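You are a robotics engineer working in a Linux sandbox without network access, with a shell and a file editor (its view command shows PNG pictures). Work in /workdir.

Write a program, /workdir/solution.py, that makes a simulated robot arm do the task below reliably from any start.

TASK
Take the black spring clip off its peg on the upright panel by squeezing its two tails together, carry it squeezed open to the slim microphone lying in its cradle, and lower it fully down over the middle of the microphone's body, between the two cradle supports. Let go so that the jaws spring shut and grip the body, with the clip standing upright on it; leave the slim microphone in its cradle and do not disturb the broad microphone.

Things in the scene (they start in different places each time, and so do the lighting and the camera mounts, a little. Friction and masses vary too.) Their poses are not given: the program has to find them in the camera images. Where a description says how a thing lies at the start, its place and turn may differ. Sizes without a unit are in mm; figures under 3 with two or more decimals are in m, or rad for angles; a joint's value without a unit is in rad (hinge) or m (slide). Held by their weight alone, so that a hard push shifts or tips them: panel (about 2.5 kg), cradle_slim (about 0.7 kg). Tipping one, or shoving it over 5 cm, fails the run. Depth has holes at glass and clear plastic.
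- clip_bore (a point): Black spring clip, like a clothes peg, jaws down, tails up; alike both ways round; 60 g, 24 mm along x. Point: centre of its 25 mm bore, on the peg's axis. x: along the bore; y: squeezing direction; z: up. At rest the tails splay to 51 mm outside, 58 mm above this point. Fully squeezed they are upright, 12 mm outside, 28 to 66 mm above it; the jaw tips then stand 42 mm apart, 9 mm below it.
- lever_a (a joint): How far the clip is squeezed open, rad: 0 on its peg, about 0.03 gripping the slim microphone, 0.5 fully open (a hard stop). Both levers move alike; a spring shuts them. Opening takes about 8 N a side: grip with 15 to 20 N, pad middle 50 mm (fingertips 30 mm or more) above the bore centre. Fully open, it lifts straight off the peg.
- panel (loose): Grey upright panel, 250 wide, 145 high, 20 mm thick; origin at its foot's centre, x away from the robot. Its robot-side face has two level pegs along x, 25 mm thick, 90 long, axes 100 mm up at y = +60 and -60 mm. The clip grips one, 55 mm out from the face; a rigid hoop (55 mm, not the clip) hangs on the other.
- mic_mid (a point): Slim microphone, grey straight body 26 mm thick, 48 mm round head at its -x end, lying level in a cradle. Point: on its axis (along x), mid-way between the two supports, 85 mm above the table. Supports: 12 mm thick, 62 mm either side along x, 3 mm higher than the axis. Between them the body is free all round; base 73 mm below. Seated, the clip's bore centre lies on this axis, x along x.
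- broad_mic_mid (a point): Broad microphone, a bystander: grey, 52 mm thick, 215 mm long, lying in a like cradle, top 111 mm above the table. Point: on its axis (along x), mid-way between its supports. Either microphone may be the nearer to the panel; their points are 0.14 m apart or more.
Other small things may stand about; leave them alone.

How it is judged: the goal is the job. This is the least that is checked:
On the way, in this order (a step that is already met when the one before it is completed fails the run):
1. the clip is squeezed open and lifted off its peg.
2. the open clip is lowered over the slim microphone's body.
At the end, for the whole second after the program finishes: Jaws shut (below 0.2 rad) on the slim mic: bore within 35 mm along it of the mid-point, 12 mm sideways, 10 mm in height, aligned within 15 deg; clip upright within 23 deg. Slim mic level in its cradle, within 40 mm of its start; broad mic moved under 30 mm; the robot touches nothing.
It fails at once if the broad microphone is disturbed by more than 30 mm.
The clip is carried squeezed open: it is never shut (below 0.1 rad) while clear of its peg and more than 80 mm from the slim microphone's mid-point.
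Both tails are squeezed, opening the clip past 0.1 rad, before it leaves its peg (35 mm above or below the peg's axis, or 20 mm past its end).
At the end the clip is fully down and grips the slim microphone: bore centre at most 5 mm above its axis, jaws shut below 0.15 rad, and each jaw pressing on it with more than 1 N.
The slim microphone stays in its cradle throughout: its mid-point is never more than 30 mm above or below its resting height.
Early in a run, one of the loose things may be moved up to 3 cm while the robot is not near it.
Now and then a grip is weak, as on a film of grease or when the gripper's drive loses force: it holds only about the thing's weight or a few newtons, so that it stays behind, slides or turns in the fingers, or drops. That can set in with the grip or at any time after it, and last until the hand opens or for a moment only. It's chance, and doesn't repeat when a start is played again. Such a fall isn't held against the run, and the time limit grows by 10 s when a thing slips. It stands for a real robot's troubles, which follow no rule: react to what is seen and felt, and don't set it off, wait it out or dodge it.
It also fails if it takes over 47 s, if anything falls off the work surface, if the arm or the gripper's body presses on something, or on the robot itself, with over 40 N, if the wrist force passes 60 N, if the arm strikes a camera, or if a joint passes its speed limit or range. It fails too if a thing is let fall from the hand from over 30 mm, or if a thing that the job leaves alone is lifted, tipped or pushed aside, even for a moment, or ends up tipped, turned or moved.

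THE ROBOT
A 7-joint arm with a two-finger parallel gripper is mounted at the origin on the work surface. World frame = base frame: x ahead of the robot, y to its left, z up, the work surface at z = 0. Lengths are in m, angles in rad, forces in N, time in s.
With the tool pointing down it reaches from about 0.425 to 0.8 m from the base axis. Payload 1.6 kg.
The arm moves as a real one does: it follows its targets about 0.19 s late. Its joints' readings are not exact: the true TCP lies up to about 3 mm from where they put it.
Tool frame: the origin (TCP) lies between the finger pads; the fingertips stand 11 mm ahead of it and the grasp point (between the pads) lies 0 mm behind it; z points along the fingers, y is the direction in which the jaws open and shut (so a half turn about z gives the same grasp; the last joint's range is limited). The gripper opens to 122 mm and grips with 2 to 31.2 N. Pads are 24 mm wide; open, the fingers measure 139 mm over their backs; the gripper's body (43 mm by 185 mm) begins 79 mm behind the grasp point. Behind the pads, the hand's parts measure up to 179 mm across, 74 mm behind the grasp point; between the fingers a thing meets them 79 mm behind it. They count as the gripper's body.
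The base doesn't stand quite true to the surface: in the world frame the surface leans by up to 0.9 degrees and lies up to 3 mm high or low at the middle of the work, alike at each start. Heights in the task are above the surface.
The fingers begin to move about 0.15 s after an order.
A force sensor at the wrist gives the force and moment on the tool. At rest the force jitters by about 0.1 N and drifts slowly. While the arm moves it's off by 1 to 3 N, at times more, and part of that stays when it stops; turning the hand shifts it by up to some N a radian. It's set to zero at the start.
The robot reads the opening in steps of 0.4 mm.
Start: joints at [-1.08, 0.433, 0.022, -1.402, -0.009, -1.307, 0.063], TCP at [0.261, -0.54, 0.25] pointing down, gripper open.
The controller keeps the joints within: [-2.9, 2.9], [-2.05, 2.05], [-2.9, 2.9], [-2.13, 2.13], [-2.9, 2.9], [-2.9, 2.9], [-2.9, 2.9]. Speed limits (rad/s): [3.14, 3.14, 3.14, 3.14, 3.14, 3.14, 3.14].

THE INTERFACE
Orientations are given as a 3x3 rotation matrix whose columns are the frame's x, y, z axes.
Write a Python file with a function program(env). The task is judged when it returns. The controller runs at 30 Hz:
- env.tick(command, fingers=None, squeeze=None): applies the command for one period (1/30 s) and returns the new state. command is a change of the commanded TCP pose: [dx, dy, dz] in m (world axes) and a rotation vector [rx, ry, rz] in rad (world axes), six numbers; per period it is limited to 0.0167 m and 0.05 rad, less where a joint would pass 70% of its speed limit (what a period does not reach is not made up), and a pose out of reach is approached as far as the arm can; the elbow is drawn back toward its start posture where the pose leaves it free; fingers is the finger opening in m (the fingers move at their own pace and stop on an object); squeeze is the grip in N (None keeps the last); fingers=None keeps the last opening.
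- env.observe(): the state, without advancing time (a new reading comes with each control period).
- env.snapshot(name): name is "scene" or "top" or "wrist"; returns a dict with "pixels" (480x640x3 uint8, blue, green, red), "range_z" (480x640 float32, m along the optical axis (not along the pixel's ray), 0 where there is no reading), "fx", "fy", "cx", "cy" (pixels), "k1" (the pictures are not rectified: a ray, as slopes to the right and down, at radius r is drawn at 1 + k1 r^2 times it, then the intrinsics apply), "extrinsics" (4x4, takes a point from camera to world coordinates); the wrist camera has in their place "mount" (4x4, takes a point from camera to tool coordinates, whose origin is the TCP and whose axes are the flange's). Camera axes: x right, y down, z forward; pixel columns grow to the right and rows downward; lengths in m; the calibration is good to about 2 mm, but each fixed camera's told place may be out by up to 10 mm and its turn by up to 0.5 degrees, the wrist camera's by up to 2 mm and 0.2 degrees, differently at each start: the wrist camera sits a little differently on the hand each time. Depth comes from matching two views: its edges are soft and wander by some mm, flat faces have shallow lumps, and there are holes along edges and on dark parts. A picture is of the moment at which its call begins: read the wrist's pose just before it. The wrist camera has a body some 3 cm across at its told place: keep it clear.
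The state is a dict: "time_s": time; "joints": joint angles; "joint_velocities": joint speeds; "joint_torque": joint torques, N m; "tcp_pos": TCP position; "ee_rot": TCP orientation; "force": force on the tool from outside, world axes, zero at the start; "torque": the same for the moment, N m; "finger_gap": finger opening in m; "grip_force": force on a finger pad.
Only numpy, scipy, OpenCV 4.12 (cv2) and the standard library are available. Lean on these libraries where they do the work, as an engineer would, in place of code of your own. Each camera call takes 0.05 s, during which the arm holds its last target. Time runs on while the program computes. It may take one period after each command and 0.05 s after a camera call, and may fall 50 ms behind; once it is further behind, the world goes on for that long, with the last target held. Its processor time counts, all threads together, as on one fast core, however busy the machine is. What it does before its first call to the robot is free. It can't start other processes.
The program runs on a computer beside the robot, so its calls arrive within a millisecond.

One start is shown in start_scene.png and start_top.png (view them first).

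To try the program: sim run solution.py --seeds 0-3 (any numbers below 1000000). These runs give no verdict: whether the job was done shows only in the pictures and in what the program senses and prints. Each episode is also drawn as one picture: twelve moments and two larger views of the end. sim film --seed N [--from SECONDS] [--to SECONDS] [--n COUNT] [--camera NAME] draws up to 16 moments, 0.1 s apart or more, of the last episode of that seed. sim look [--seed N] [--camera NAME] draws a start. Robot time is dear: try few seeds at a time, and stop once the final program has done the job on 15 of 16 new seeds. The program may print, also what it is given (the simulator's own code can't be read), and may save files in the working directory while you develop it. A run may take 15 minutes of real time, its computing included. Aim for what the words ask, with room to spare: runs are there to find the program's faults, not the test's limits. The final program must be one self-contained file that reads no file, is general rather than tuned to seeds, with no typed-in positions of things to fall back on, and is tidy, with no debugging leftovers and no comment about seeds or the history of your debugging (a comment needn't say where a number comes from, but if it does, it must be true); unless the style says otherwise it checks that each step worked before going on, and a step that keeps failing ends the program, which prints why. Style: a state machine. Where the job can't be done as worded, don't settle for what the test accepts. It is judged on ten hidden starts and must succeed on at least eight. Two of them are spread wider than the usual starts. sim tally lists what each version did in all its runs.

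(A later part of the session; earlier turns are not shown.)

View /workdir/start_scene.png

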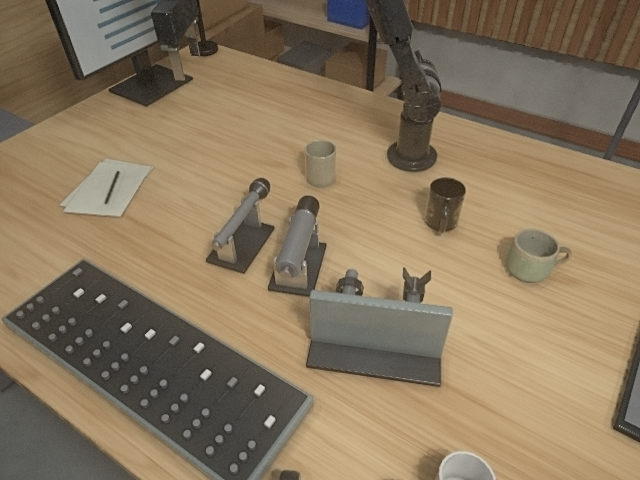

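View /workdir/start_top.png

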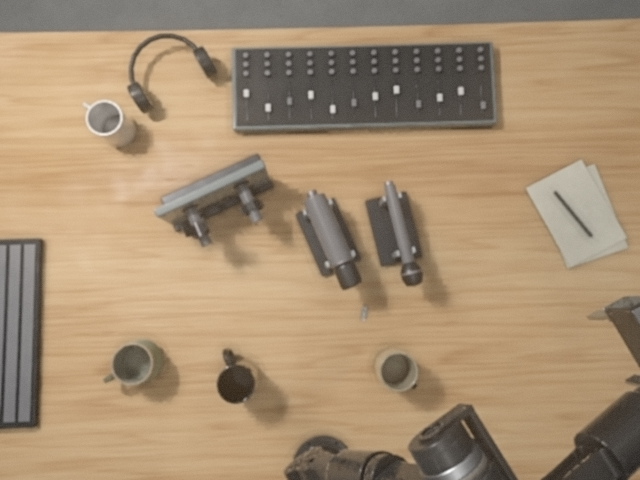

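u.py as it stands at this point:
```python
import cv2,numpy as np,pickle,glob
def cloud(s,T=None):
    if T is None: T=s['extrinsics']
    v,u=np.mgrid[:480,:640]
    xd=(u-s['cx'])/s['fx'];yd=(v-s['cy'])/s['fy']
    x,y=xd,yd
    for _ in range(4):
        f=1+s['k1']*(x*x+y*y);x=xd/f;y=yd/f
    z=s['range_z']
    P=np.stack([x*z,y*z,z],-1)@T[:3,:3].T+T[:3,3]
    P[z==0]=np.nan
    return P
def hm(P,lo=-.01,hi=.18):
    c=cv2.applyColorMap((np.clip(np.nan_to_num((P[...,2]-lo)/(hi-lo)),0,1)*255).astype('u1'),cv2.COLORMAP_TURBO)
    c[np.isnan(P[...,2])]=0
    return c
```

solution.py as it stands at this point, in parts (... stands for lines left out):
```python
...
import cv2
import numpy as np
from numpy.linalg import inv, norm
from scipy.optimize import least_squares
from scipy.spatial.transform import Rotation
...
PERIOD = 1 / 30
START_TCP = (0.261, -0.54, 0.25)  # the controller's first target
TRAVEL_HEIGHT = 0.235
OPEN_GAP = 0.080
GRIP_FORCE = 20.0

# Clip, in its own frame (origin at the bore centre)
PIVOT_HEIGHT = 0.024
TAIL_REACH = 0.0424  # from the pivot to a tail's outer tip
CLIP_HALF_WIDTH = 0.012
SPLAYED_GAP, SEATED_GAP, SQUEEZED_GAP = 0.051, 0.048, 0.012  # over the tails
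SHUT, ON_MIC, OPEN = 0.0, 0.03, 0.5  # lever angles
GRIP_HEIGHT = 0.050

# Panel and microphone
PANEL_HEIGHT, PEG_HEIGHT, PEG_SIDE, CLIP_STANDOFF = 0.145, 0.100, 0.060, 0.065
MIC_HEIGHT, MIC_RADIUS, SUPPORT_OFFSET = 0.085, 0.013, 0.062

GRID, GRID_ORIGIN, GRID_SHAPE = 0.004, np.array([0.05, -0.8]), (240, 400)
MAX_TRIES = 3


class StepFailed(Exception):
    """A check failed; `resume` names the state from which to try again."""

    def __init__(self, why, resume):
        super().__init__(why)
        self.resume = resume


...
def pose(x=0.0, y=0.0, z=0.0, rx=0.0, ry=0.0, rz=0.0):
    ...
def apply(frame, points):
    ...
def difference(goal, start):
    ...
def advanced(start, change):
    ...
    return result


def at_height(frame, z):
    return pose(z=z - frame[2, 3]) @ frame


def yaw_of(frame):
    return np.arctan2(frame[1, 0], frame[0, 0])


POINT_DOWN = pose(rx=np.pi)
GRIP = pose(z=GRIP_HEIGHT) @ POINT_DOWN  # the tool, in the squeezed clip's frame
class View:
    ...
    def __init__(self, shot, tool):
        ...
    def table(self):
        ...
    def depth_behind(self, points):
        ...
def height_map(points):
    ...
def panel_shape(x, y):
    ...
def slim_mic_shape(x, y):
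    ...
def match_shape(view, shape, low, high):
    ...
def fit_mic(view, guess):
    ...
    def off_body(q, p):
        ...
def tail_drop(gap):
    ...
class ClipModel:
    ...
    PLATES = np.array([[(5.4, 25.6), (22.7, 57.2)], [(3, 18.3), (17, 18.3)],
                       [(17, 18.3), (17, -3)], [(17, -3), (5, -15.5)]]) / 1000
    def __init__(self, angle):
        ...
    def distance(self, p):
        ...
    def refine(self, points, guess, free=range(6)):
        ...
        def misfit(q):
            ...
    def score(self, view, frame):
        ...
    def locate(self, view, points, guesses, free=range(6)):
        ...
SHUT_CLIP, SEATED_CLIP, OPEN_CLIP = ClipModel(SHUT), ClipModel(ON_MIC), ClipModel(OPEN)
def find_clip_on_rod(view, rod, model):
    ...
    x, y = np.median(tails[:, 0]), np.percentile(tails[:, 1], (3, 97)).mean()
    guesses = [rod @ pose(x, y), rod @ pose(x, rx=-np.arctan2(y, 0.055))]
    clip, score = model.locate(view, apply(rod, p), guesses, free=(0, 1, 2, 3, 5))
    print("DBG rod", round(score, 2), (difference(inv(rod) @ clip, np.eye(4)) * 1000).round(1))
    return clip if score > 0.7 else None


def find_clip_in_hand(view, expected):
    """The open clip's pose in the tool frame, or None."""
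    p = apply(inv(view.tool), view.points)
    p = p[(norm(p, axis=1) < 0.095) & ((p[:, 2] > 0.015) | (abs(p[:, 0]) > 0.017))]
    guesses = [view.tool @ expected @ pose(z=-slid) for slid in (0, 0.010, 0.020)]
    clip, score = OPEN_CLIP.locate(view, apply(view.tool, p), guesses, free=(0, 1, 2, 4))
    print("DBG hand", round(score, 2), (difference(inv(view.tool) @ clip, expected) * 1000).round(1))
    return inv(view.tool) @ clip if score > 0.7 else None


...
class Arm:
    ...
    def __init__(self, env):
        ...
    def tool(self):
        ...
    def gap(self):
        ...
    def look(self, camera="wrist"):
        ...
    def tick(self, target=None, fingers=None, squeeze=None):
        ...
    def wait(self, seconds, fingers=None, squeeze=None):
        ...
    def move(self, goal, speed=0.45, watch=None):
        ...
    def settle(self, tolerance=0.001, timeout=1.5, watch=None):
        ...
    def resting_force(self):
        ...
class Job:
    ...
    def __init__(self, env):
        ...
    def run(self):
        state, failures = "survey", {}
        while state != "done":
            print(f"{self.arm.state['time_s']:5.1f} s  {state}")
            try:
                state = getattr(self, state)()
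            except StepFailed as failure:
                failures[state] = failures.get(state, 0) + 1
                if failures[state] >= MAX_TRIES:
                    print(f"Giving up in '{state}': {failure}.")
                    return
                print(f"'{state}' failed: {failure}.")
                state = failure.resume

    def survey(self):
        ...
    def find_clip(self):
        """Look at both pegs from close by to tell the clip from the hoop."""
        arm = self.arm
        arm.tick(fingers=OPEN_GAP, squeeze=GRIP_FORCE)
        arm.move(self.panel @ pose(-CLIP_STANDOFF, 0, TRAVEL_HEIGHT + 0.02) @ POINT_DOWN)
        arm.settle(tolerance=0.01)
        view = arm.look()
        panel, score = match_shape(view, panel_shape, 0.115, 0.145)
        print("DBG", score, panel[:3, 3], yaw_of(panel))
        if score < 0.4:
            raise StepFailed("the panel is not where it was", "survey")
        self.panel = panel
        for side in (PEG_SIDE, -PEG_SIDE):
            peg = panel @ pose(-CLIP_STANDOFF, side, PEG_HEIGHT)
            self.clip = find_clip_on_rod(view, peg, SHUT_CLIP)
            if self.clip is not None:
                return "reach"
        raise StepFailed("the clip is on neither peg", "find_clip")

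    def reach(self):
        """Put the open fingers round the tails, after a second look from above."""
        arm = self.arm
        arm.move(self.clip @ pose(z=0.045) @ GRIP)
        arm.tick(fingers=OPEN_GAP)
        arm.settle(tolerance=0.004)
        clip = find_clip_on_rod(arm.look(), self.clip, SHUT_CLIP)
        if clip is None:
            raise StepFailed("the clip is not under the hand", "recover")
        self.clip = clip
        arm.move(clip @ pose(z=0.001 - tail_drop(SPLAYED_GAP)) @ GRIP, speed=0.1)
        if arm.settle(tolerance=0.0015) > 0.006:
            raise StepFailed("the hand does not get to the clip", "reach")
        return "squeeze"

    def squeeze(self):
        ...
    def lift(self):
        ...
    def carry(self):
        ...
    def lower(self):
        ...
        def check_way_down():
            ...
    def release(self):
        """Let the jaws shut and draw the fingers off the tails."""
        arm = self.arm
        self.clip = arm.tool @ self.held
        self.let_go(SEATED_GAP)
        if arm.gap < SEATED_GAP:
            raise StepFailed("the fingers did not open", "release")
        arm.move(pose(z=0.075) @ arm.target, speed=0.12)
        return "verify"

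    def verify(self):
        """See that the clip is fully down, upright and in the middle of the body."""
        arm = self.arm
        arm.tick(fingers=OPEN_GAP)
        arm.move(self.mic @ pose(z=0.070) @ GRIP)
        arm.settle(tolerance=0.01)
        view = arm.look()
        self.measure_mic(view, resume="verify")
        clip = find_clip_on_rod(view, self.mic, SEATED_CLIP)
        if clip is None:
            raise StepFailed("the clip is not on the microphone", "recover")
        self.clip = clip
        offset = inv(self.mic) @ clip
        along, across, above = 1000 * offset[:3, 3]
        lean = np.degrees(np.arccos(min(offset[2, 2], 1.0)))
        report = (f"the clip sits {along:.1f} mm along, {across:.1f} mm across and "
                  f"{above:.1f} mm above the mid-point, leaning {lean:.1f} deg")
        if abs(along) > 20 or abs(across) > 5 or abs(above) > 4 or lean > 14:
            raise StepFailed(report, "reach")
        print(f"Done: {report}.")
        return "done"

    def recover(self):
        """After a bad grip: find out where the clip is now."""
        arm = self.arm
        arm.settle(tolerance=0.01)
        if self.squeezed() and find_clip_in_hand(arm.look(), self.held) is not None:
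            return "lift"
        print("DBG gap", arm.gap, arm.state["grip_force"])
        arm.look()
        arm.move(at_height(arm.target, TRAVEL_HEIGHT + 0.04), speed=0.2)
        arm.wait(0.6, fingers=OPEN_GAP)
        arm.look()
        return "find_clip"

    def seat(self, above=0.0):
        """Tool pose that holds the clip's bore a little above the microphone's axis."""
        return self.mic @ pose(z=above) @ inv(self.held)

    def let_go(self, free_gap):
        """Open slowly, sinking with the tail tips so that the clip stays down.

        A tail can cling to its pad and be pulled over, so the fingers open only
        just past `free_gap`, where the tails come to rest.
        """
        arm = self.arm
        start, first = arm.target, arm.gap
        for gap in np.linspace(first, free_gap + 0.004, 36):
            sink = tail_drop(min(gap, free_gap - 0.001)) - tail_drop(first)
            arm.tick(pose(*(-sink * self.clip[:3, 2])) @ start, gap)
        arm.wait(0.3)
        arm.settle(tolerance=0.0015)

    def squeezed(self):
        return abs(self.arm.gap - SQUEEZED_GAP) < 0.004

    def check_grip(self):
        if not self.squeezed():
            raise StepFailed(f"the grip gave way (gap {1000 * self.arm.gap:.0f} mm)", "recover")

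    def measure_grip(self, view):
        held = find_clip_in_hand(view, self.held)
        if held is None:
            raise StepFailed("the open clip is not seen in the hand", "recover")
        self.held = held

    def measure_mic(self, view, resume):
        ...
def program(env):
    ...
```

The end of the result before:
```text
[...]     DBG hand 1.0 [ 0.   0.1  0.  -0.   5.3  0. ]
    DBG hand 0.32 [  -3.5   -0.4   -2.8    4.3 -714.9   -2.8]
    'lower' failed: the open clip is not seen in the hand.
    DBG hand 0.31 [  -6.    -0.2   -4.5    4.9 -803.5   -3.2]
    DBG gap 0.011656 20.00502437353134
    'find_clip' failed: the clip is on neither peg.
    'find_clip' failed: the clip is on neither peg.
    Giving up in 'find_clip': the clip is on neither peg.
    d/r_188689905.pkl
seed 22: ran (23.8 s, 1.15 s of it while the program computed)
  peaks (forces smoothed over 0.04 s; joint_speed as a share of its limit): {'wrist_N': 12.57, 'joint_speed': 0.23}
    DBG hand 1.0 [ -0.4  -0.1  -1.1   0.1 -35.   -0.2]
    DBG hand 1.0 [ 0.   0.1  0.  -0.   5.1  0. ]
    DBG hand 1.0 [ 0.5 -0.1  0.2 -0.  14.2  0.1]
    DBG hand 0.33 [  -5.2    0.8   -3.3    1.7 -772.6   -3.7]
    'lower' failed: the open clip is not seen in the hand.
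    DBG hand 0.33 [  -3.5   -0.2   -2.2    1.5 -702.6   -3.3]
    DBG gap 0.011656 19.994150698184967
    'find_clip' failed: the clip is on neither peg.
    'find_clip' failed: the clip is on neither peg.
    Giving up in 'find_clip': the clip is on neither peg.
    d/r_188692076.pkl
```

```bash
cd /workdir; grep -o "d/r_.*pkl" o.txt > drops.txt; python3 -c "
from u import *
r=[]
for s in range(11,23):
    im=cv2.imread(glob.glob('pics/film_*_%d.png'%s)[0]);r.append(cv2.resize(im[775:1025,800:1130],None,fx=1.7,fy=1.7))
cv2.imwrite('v2.png',np.vstack([np.hstack(r[i:i+4]) for i in (0,4,8)]))
r=[]
for f in open('drops.txt').read().split():
    S,log=pickle.load(open(f,'rb'));r.append(S[-4][2]['pixels'])
cv2.imwrite('v.png',np.vstack([np.hstack(r[i:i+3]) for i in (0,3,6,9)]))
"
```

View /workdir/v.png

View /workdir/v2.png

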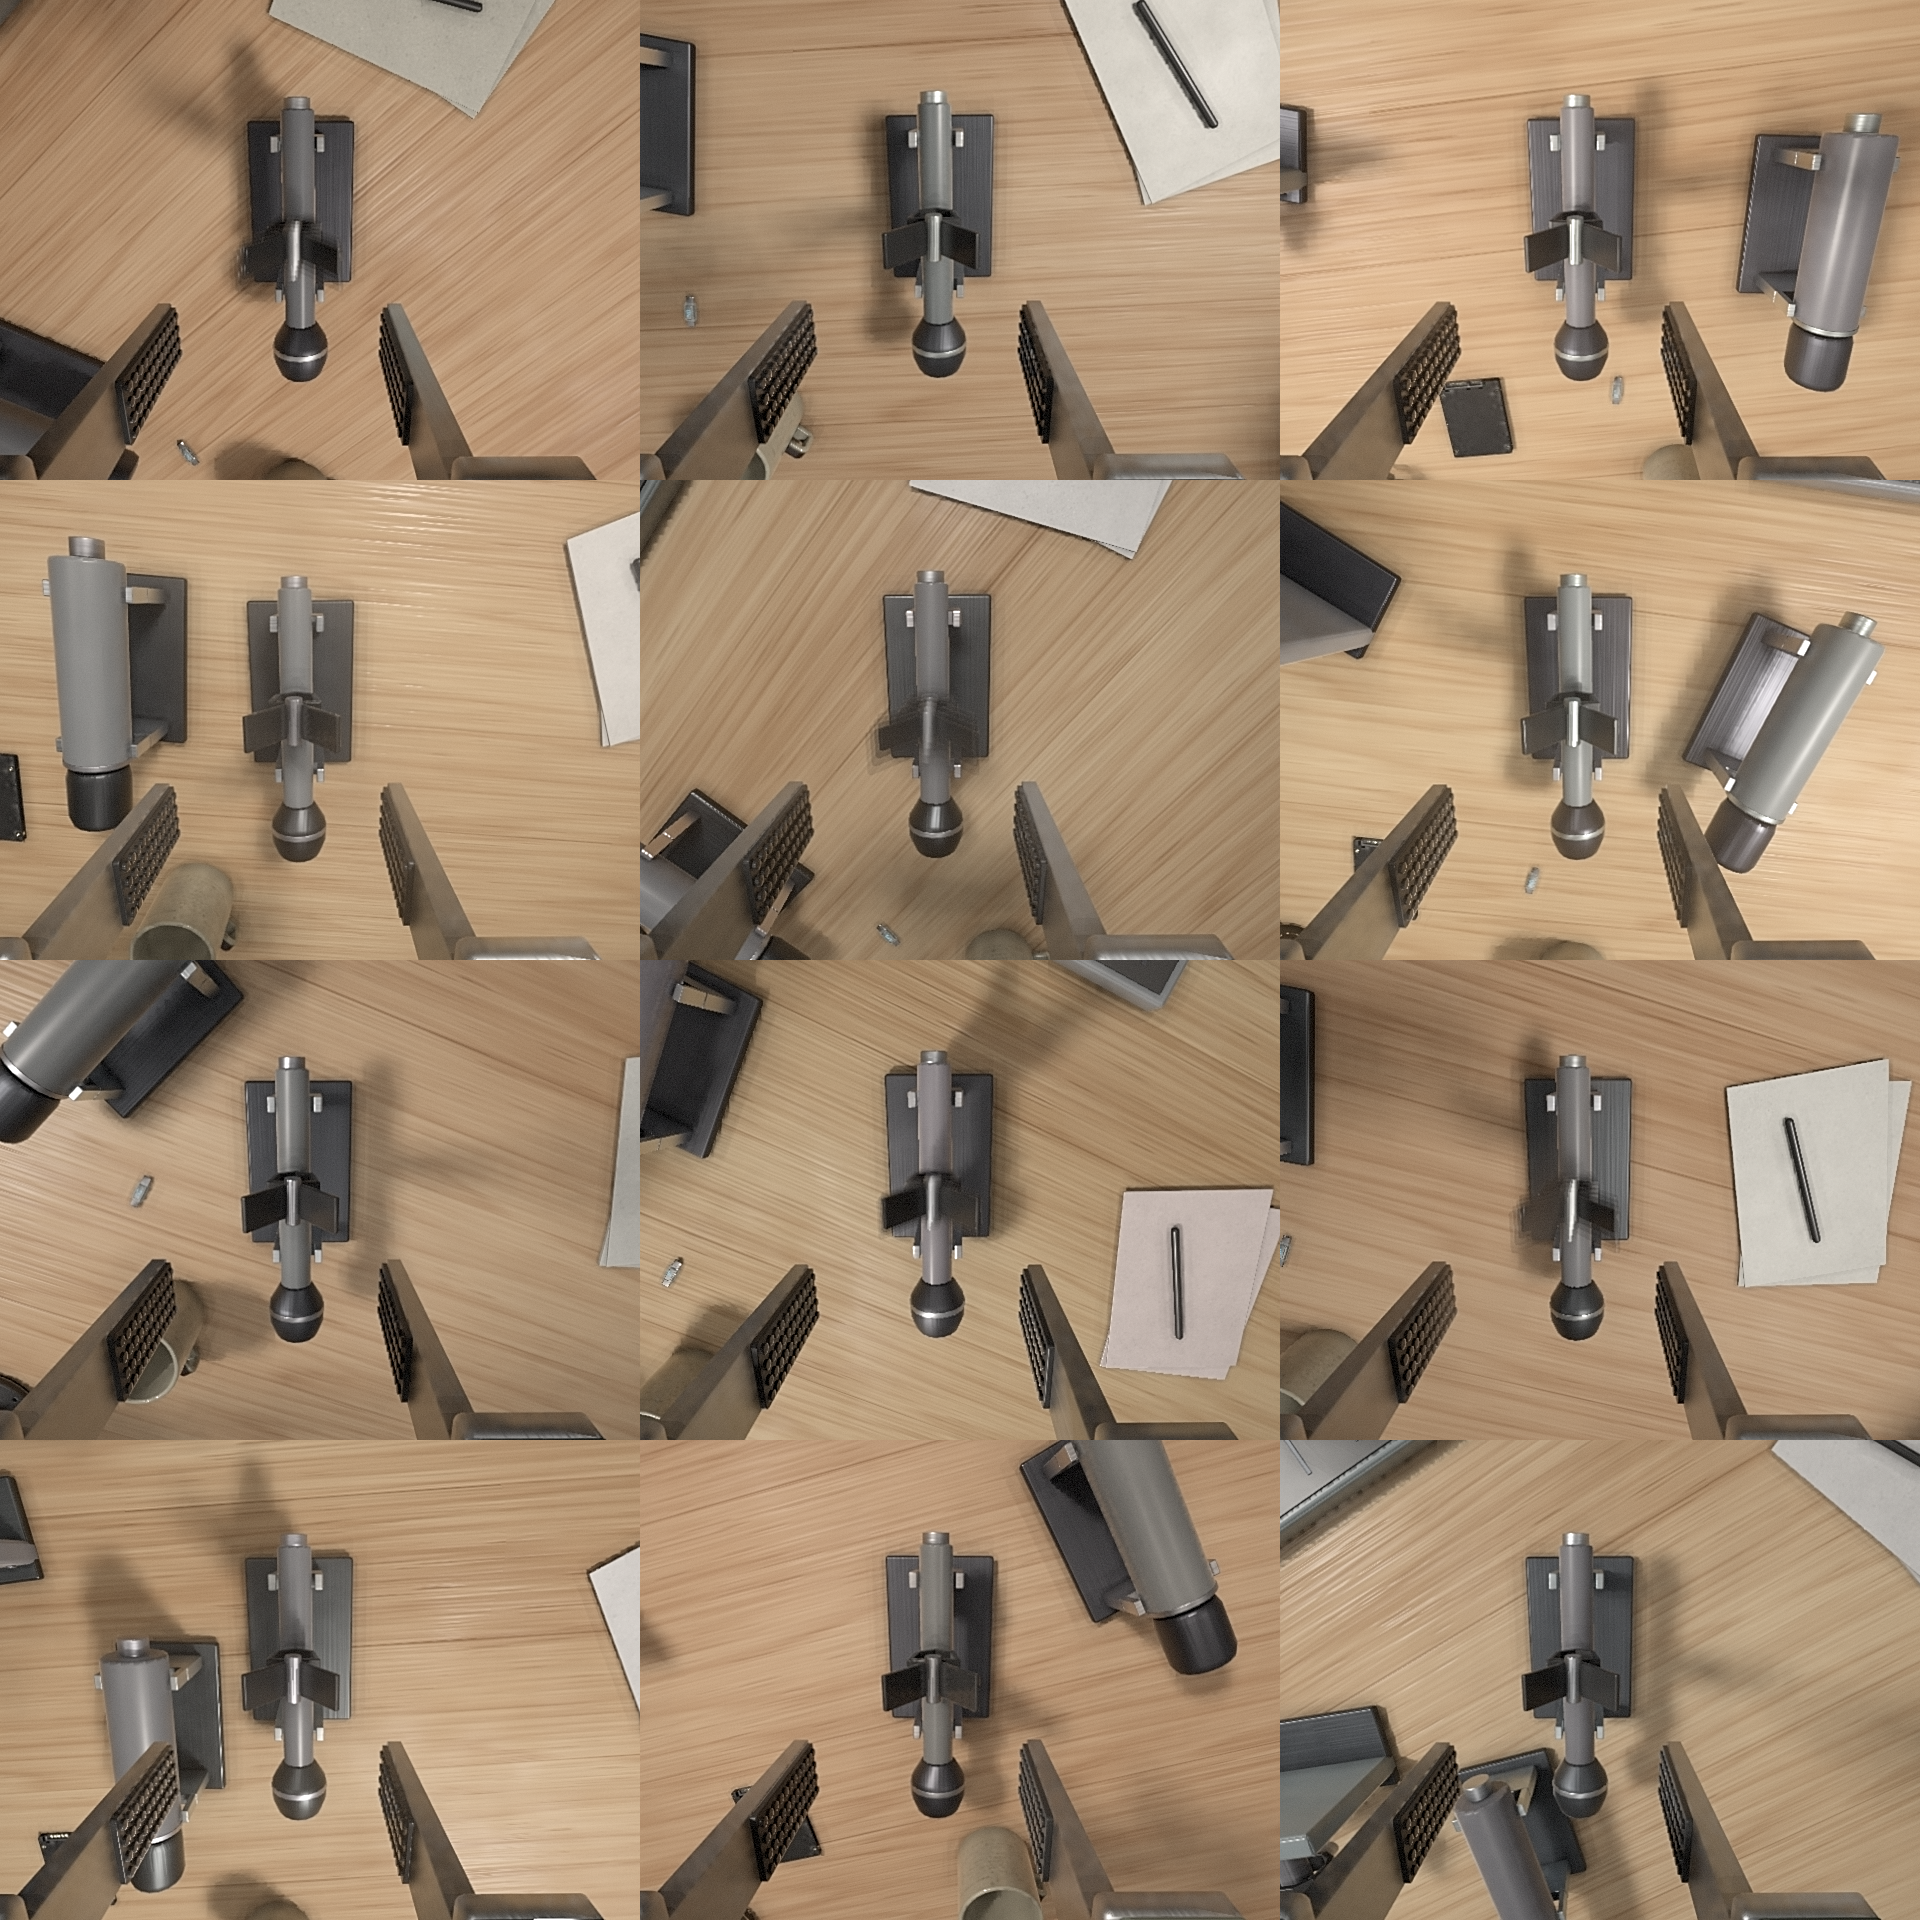

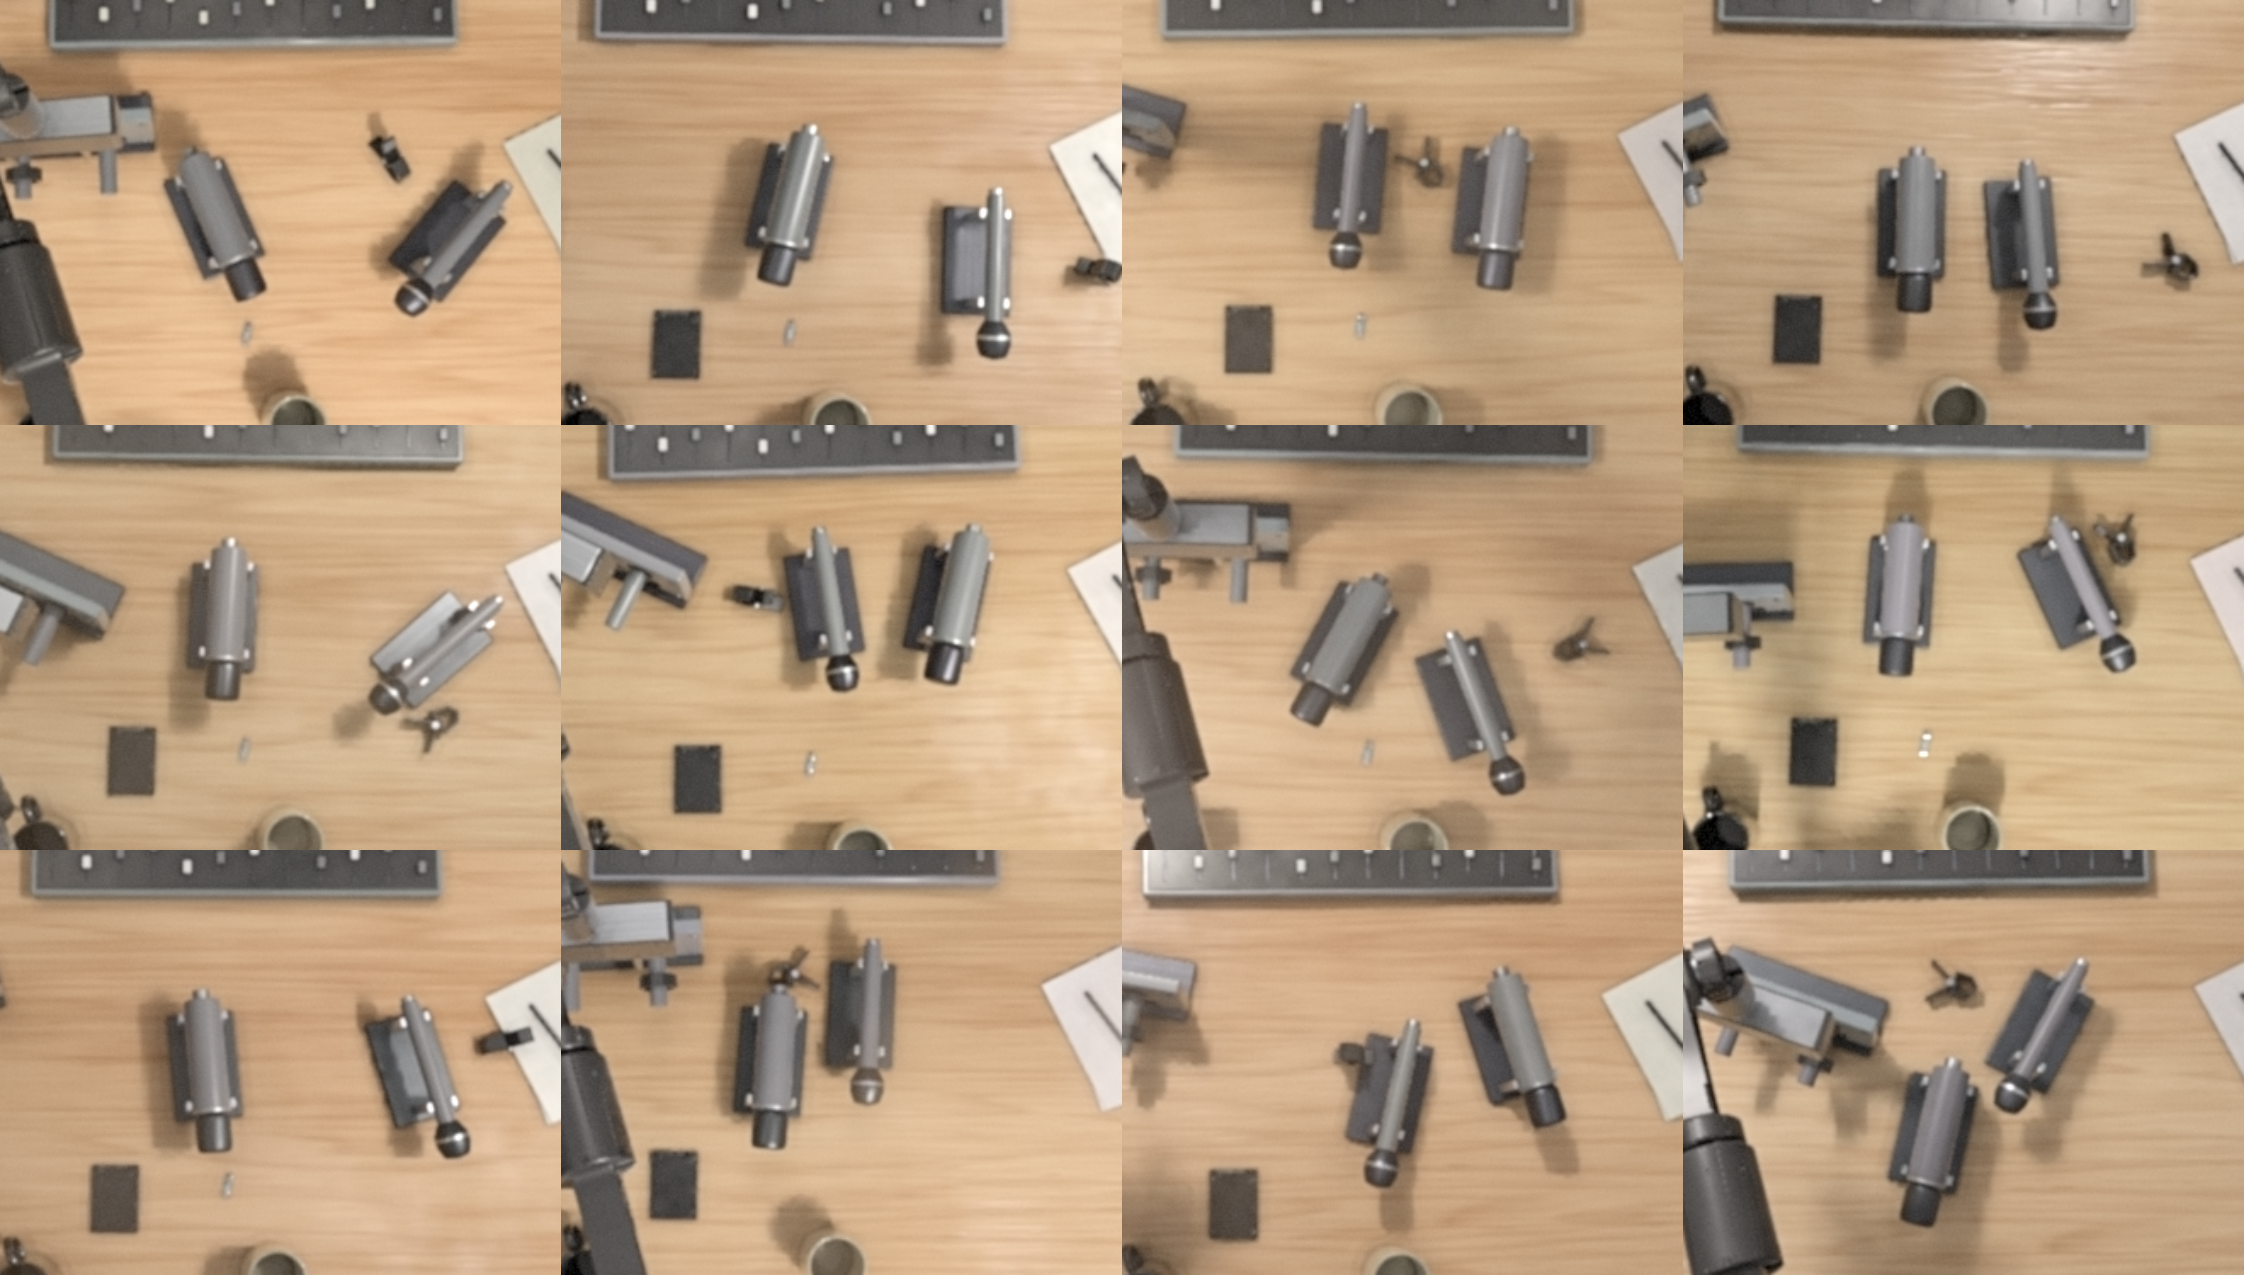

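```bash
cd /workdir; python3 - <<'E'
s=open('solution.py').read()
def rep(a,b):
    global s
    assert s.count(a)==1,(a,s.count(a));s=s.replace(a,b)
rep('''def find_clip_in_hand(view, expected):
    """The open clip's pose in the tool frame, or None."""
    p = apply(inv(view.tool), view.points)
''','''def find_clip_in_hand(view, expected, mic):
    """The open clip's pose in the tool frame, or None.

    Points on the microphone's body and on the fingers are left out of the fit.
    """
    off_body = norm(apply(inv(mic), view.points)[:, 1:], axis=1) > MIC_RADIUS + 0.004
    p = apply(inv(view.tool), view.points[off_body])
''')
rep('held = find_clip_in_hand(view, self.held)','held = find_clip_in_hand(view, self.held, self.mic)')
a=s.index('    def recover(self)');b=s.index('    def seat(self')
s=s[:a]+'''    def recover(self):
        """After a bad grip: tell from the finger gap what has become of the clip."""
        arm = self.arm
        arm.settle(tolerance=0.01)
        if self.squeezed():
            return "lift"
        if SQUEEZED_GAP < arm.gap < SPLAYED_GAP + 0.003:
            return "regrip"
        arm.move(at_height(arm.target, TRAVEL_HEIGHT), speed=0.2)
        nearer_mic = apart(arm.tool, self.mic) < apart(arm.tool, self.panel)
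        return "verify" if nearer_mic else "find_clip"

    def regrip(self):
        """The spring has forced the fingers apart: rest the clip on a rod, grip anew."""
        arm = self.arm
        rod = self.clip
        if apart(arm.tool, rod) > 0.010:
            if apart(arm.tool, self.mic) > 0.010 or arm.tool[2, 3] > TRAVEL_HEIGHT - 0.02:
                arm.move(at_height(self.seat(), TRAVEL_HEIGHT), speed=0.3)
                arm.settle(tolerance=0.01)
                self.measure_mic(arm.look(), resume="regrip")
            rod = self.mic
        if arm.gap < SQUEEZED_GAP or self.squeezed():
            return "recover"
        held = self.held @ pose(z=tail_drop(arm.gap))
        above = np.clip((inv(rod) @ arm.tool @ held)[2, 3], 0, PERCH_HEIGHT)
        self.clip = rod @ pose(z=above)
        arm.move(self.clip @ inv(held), speed=0.08)
        arm.settle(tolerance=0.002)
        self.let_go(SPLAYED_GAP)
        return "squeeze"

'''+s[b:]
rep('''def yaw_of(''','''def apart(a, b):
    """Level distance between two poses."""
    return norm(a[:2, 3] - b[:2, 3])


def yaw_of(''')
rep('GRIP_HEIGHT = 0.050\n','GRIP_HEIGHT = 0.050\nPERCH_HEIGHT = 0.028  # of the bore above a rod\'s axis when the shut jaws stand on it\n')
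rep('MAX_TRIES = 3\n','MAX_TRIES = 3\nTIME_LIMIT, RESEAT_TIME = 47.0, 19.0\n')
rep('`resume` names the state from which to try again."""','`resume` names the state to try again from (None: stop)."""')
rep('if failures[state] >= MAX_TRIES:','if failures[state] >= MAX_TRIES or failure.resume is None:')
rep('''            raise StepFailed(report, "reach")''','''            time_left = TIME_LIMIT - arm.state["time_s"]
            raise StepFailed(report, "reach" if time_left > RESEAT_TIME else None)''')
rep('''        arm = self.arm
        arm.move(self.clip @ pose(z=0.045) @ GRIP)
        arm.tick(fingers=OPEN_GAP)
''','''        arm = self.arm
        if self.clip[2, 2] < np.cos(np.radians(40)):
            raise StepFailed("the clip has rolled too far over to be reached safely", None)
        arm.move(self.clip @ pose(z=0.045) @ GRIP)
''')
rep('''        arm.tick(fingers=OPEN_GAP)
        arm.move(self.mic @ pose(z=0.070) @ GRIP)''','''        arm.tick(fingers=OPEN_GAP)
        arm.move(self.mic @ pose(z=0.075) @ GRIP)''')
rep('''        arm.move(pose(z=0.075) @ arm.target, speed=0.12)''','''        arm.move(pose(z=0.080) @ arm.target, speed=0.12)''')
open('solution.py','w').write(s)
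E
cat > t2.py <<'E'
import solution,pickle,builtins
from solution import *
np.set_printoptions(suppress=True,precision=4)
class End(Exception):pass
class Replay:
    def __init__(s,f):s.S,s.log=pickle.load(open(f,'rb'));s.i=s.k=0
    def observe(s):return s.S[s.k][1]
    def tick(s,*a,**k):s.i+=1;return s.log[s.i-1]
    def snapshot(s,n):s.k+=1;return s.S[s.k-1][2]
def stop(s):raise End
Job.release=Job.recover=stop
for f in open('drops.txt').read().split():
    out=[];solution.print=lambda *a:out.append(' '.join(map(str,a)))
    try:program(Replay(f))
    except End:pass
    print(out[1][:26],out[-3:])
E
OMP_NUM_THREADS=1 python3 t2.py
```

```text
DBG 0.6730547 0.753813 [ 0 ['DBG hand 1.0 [-0.1  0.  -0.  -0.   1.1  0. ]', 'DBG touch 0.0002067125349194538 0.0019332186176589036', ' 15.2 s  release']
DBG 0.6338252 0.79875785 [ ['DBG hand 1.0 [0.  0.  0.1 0.  2.3 0. ]', 'DBG touch -0.00038324796915859276 0.0008905107900154044', ' 16.2 s  release']
DBG 0.57824016 0.7564875 [ ['DBG hand 1.0 [ -0.3  -0.1  -0.1  -0.1 -19.5   0. ]', 'DBG touch 7.375147197902145e-05 0.0018976553431431231', ' 16.9 s  release']
DBG 0.6972766 0.7760327 [  ['DBG hand 1.0 [-0.1 -0.1 -0.2 -0.  -3.9 -0. ]', 'DBG touch -2.3838384413232262e-05 0.0022537601687354844', ' 15.8 s  release']
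DBG 0.545418 0.79476285 [0 ['DBG hand 1.0 [ 0.1 -0.1  0.   0.1  9.1  0.1]', 'DBG touch 0.0002850757555787741 0.001412042126408039', ' 15.9 s  release']
DBG 0.5587969 0.6972123 [0 ['DBG hand 1.0 [-0.2 -0.1  0.1 -0.  -0.3 -0. ]', 'DBG touch -0.0003141531690602368 0.0012620415454843228', ' 15.5 s  release']
DBG 0.7512071 0.7067442 [0 ['DBG hand 1.0 [-0.  -0.1  0.1 -0.  -2.3 -0. ]', 'DBG touch -0.00042832026477635844 0.0015727356494654662', ' 14.5 s  release']
DBG 0.64264244 0.70224315  ['DBG hand 1.0 [-0.1 -0.1 -0.3 -0.  -8.3 -0. ]', 'DBG touch -0.0005621506823845915 0.0015130257709079081', ' 15.6 s  release']
DBG 0.68259203 0.7491604 [ ['DBG hand 1.0 [-0.2 -0.1  0.1 -0.  -2.1 -0. ]', 'DBG touch -0.0004492261302526401 0.0012178580057192884', ' 17.4 s  release']
DBG 0.68432206 0.75258636  ['DBG hand 1.0 [ -0.3   0.1  -0.1  -0.  -11.5  -0. ]', 'DBG touch -0.00010841400282933836 0.002065318024711861', ' 15.7 s  release']
DBG 0.6840826 0.7478339 [0 ['DBG hand 1.0 [-0.1 -0.1 -0.  -0.   0.8  0. ]', 'DBG touch 0.00010651038313266154 0.0014370935165981535', ' 16.2 s  release']
DBG 0.65087086 0.7505218 [ ['DBG hand 1.0 [-0.4  0.2  0.2  0.  -5.9 -0. ]', 'DBG touch -4.922418728280504e-05 0.001658470210358809', ' 16.0 s  release']
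```

```bash
cd /workdir; cat > t3.py <<'E'
from solution import *
import pickle,glob
for f in sorted(glob.glob('d/r_*')):
    S,_=pickle.load(open(f,'rb'));v=View(S[0][2],np.eye(4))
    a,sa=match_shape(v,panel_shape,.115,.145);b,sb=match_shape(v,panel_shape,.12,.135)
    v.points=v.points[norm(v.points[:,:2]-a[:2,3],axis=1)>.15]
    print('%.2f %.2f d=%.3f | panel removed: %.2f %.2f'%(sa,sb,apart(a,b),match_shape(v,panel_shape,.115,.145)[1],match_shape(v,panel_shape,.12,.135)[1]))
E
OMP_NUM_THREADS=1 python3 t3.py
cat > inj.py <<'E'

_tick=Arm.tick;_F={'on':False,'used':False,'closed':False}
def _t(self,target=None,fingers=None,squeeze=None):
    F=_F;z=self.state['tcp_pos'][2]
    if fingers==0.0 and not F['closed']:F['closed']=True;F['p']=self.state['tcp_pos'].copy()
    if MODE=='carry':
        if F['closed'] and not F['used'] and norm(self.state['tcp_pos'][:2]-F['p'][:2])>.08:F['on']=F['used']=True
        if F['on'] and self.gap>.0535:F['on']=False
        squeeze=2.0 if F['on'] else GRIP_FORCE
    if MODE=='squeeze':
        if F['closed'] and self.gap>.0535:F['used']=True
        squeeze=GRIP_FORCE if F['used'] else 3.0
    _tick(self,target,fingers,squeeze)
Arm.tick=_t
if MODE=='lean':
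    _lg=Job.let_go
    def _l(self,g):
        _lg(self,g)
        if not _F['used']:
            _F['used']=True;self.arm.move(self.arm.target@pose(y=.02),speed=.03);self.arm.settle()
    Job.let_go=_l
E
i=23; for m in carry squeeze lean; do (cat solution.py; echo "MODE='$m'"; cat inj.py rec.py) > inj_$m.py; echo == $m; sim run inj_$m.py --seeds $i-$i | grep -v "DBG settle"; i=$((i+1)); done
```

```text
0.69 0.70 d=0.000 | panel removed: 0.00 0.00
0.68 0.68 d=0.000 | panel removed: 0.01 0.00
0.68 0.69 d=0.000 | panel removed: 0.00 0.00
0.71 0.71 d=0.000 | panel removed: 0.01 0.00
0.72 0.72 d=0.000 | panel removed: 0.00 0.00
0.71 0.72 d=0.000 | panel removed: 0.00 0.00
0.71 0.72 d=0.000 | panel removed: 0.00 0.00
0.59 0.60 d=0.000 | panel removed: 0.00 0.00
0.68 0.69 d=0.000 | panel removed: 0.00 0.00
0.69 0.69 d=0.012 | panel removed: 0.00 0.00
0.77 0.77 d=0.000 | panel removed: 0.01 0.00
0.70 0.70 d=0.000 | panel removed: 0.01 0.00
0.63 0.64 d=0.000 | panel removed: 0.00 0.00
0.58 0.58 d=0.000 | panel removed: 0.00 0.00
0.67 0.66 d=0.013 | panel removed: 0.00 0.00
0.56 0.56 d=0.000 | panel removed: 0.01 0.00
0.75 0.76 d=0.000 | panel removed: 0.00 0.00
0.55 0.55 d=0.000 | panel removed: 0.01 0.00
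0.64 0.65 d=0.000 | panel removed: 0.01 0.00
0.68 0.69 d=0.000 | panel removed: 0.01 0.00
0.68 0.69 d=0.000 | panel removed: 0.01 0.00
0.68 0.69 d=0.000 | panel removed: 0.00 0.00
0.65 0.66 d=0.000 | panel removed: 0.00 0.00
== carry
seed 23: ran (22.48 s, 0.57 s of it while the program computed)
  peaks (forces smoothed over 0.04 s; joint_speed as a share of its limit): {'wrist_N': 9.81, 'joint_speed': 0.26}
  printed:
      0.0 s  survey
    DBG 0.6131863 0.6947588 [0.546  0.228  0.0082] 0.13963337536221462 [ 0.498  -0.256   0.0083] -0.3490724211825175
      0.0 s  find_clip
    DBG 0.83957815 [ 0.542   0.24   -0.0023] 0.13963210733005366
    DBG rod 0.94 [ 0.7 -0.6 -0.3 -4.   0.  13.8]
      4.0 s  reach
    DBG rod 1.0 [  0.   -0.    0.1  -2.7  -0.  -14.3]
      7.4 s  squeeze
      8.8 s  lift
    DBG hand 1.0 [  0.3  -0.4  -1.1  -0.1 -38.   -0.1]
      9.7 s  carry
    'carry' failed: the grip gave way (gap 31 mm).
     10.6 s  recover
     11.6 s  lift
    DBG hand 1.0 [-0.3 -0.  -0.2 -0.  -5.7 -0. ]
     12.0 s  carry
    DBG hand 0.99 [-0.1 -0.1  0.  -0.  -4.5 -0. ]
    DBG mic [ -1.9   6.3 -10.8   0.7   6.1 -35.3]
     14.3 s  lower
    DBG hand 1.0 [ 0.1 -0.  -0.   0.  11.   0. ]
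    DBG hand 1.0 [-0.1  0.   0.  -0.  -4.1 -0. ]
    DBG touch -7.831430100178086e-05 0.0019536819272571795
     17.4 s  release
     20.5 s  verify
    DBG mic [ 1.   0.2  0.2 -0.3  0.2  0.1]
    DBG rod 0.98 [-0.2  0.2  1.1  6.2 -0.  -2.2]
    Done: the clip sits -0.2 mm along, 0.2 mm across and 1.1 mm above the mid-point, leaning 0.4 deg.
    d/r_214705211.pkl
seed 23 drawn, picture: /workdir/pics/film_26_23.png
1 run
== squeeze
seed 24: ran (29.89 s, 0.79 s of it while the program computed)
  peaks (forces smoothed over 0.04 s; joint_speed as a share of its limit): {'wrist_N': 12.61, 'joint_speed': 0.46}
  printed:
      0.0 s  survey
    DBG 0.594156 0.7259619 [ 0.518   0.156  -0.0054] -0.3490714496296566 [ 0.618  -0.336  -0.0059] 0.4188790142909432
      0.0 s  find_clip
    DBG 0.84721565 [ 0.526   0.14   -0.0048] -0.3490657641517951
    DBG rod 0.91 [-2.   2.8 -0.2  3.  -0.  29.4]
      4.2 s  reach
    DBG rod 1.0 [  0.7   0.3  -0.    0.2   0.  -38. ]
      7.1 s  squeeze
    'squeeze' failed: the fingers stopped at 36 mm.
     10.2 s  recover
     11.2 s  find_clip
    DBG 0.8789841 [ 0.526   0.14   -0.0049] -0.34906640399532923
    DBG rod 0.95 [ -0.    2.8  -0.7 -38.1   0.  -27.2]
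     12.3 s  reach
    DBG rod 0.98 [ 0.7 -0.2  0.5 -0.6 -0.  33.5]
     15.2 s  squeeze
     16.6 s  lift
    DBG hand 1.0 [ 0.  -0.2 -0.9 -0.1 -5.1 -0. ]
     17.5 s  carry
    DBG hand 1.0 [ -0.3  -0.1   0.3  -0.2 -13.8  -0.1]
    DBG mic [  0.  -14.4   1.8  -1.8   0.3 -10.4]
     20.0 s  lower
    DBG hand 1.0 [ 0.2  0.  -0.1  0.1  9.8  0.1]
    DBG hand 1.0 [ 0.  -0.  -0.1  0.   2.4  0. ]
    DBG touch -0.0005787997191457823 0.0017189185102191723
     23.6 s  release
     27.9 s  verify
    DBG mic [ 0.4 -0.3  0.1  0.1 -0.2  4.3]
    DBG rod 0.86 [  2.1   0.1   1.   -3.6   0.  -29.9]
    Done: the clip sits 2.1 mm along, 0.1 mm across and 1.0 mm above the mid-point, leaning 0.2 deg.
    d/r_214741885.pkl
seed 24 drawn, picture: /workdir/pics/film_27_24.png
1 run
== lean
seed 25: ran (36.25 s, 0.62 s of it while the program computed)
  peaks (forces smoothed over 0.04 s; joint_speed as a share of its limit): {'wrist_N': 8.74, 'joint_speed': 0.29}
  printed:
      0.0 s  survey
    DBG 0.6141508 0.75366056 [ 0.522   0.188  -0.0105] -0.34906019649798103 [ 0.586  -0.264  -0.0085] -0.2792466431630592
      0.0 s  find_clip
    DBG 0.8475983 [ 0.526   0.184  -0.0038] -0.34906754942065393
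    DBG rod 0.79 [  1.5   0.7  -0.4  -4.4  -0.  -26.1]
      4.0 s  reach
    DBG rod 0.99 [-3.6 -0.   0.3 -0.7  0.  45.9]
      6.7 s  squeeze
      8.1 s  lift
    DBG hand 0.99 [  1.4  -2.5  -1.1  -0.1 -21.4  -0. ]
      9.0 s  carry
    DBG hand 1.0 [ 0.  -0.   0.2  0.   0.4  0. ]
    DBG mic [-1.5  2.   5.1  5.2 -2.2 17.6]
     11.7 s  lower
    DBG hand 1.0 [ 0.1  0.   0.   0.  12.   0. ]
    DBG hand 1.0 [ -0.5  -0.   -0.1  -0.1 -17.9  -0. ]
    DBG touch -0.00016772129517351087 0.001822270674797899
     14.7 s  release
     19.0 s  verify
    DBG mic [-0.4 -1.5  0.2 -0.2 -0.1 -2.1]
    DBG rod 0.98 [  0.6  -0.1   1.  265.5  -0.   10.3]
    'verify' failed: the clip sits 0.6 mm along, -0.1 mm across and 1.0 mm above the mid-point, leaning 15.2 deg.
     20.4 s  reach
    DBG rod 0.95 [ 0.2  0.4  1.5  3.5 -0.  -7.2]
     23.9 s  squeeze
     25.3 s  lift
    DBG hand 1.0 [-1.2  5.   1.6 -0.  -2.4  0. ]
     26.2 s  carry
    DBG hand 0.98 [-0.1  0.2 -0.  -0.1 -5.   0. ]
    DBG mic [-0.5  3.5 -0.1  0.   0.2 -3.7]
     28.0 s  lower
    DBG hand 1.0 [ 0.3 -0.1  0.1  0.   2.6 -0. ]
    DBG hand 1.0 [ 0.   0.2 -0.   0.   0.9 -0. ]
    DBG touch -0.00024422288761035316 0.001636986325127432
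     31.1 s  release
     34.3 s  verify
    DBG mic [ 1.5 -0.7 -0.  -0.1 -0.1  6.5]
    DBG rod 0.95 [  0.5   0.2   1.  -41.4  -0.2  -7.2]
    Done: the clip sits 0.5 mm along, 0.2 mm across and 1.0 mm above the mid-point, leaning 2.4 deg.
    d/r_214787044.pkl
seed 25 drawn, picture: /workdir/pics/film_28_25.png
1 run
```

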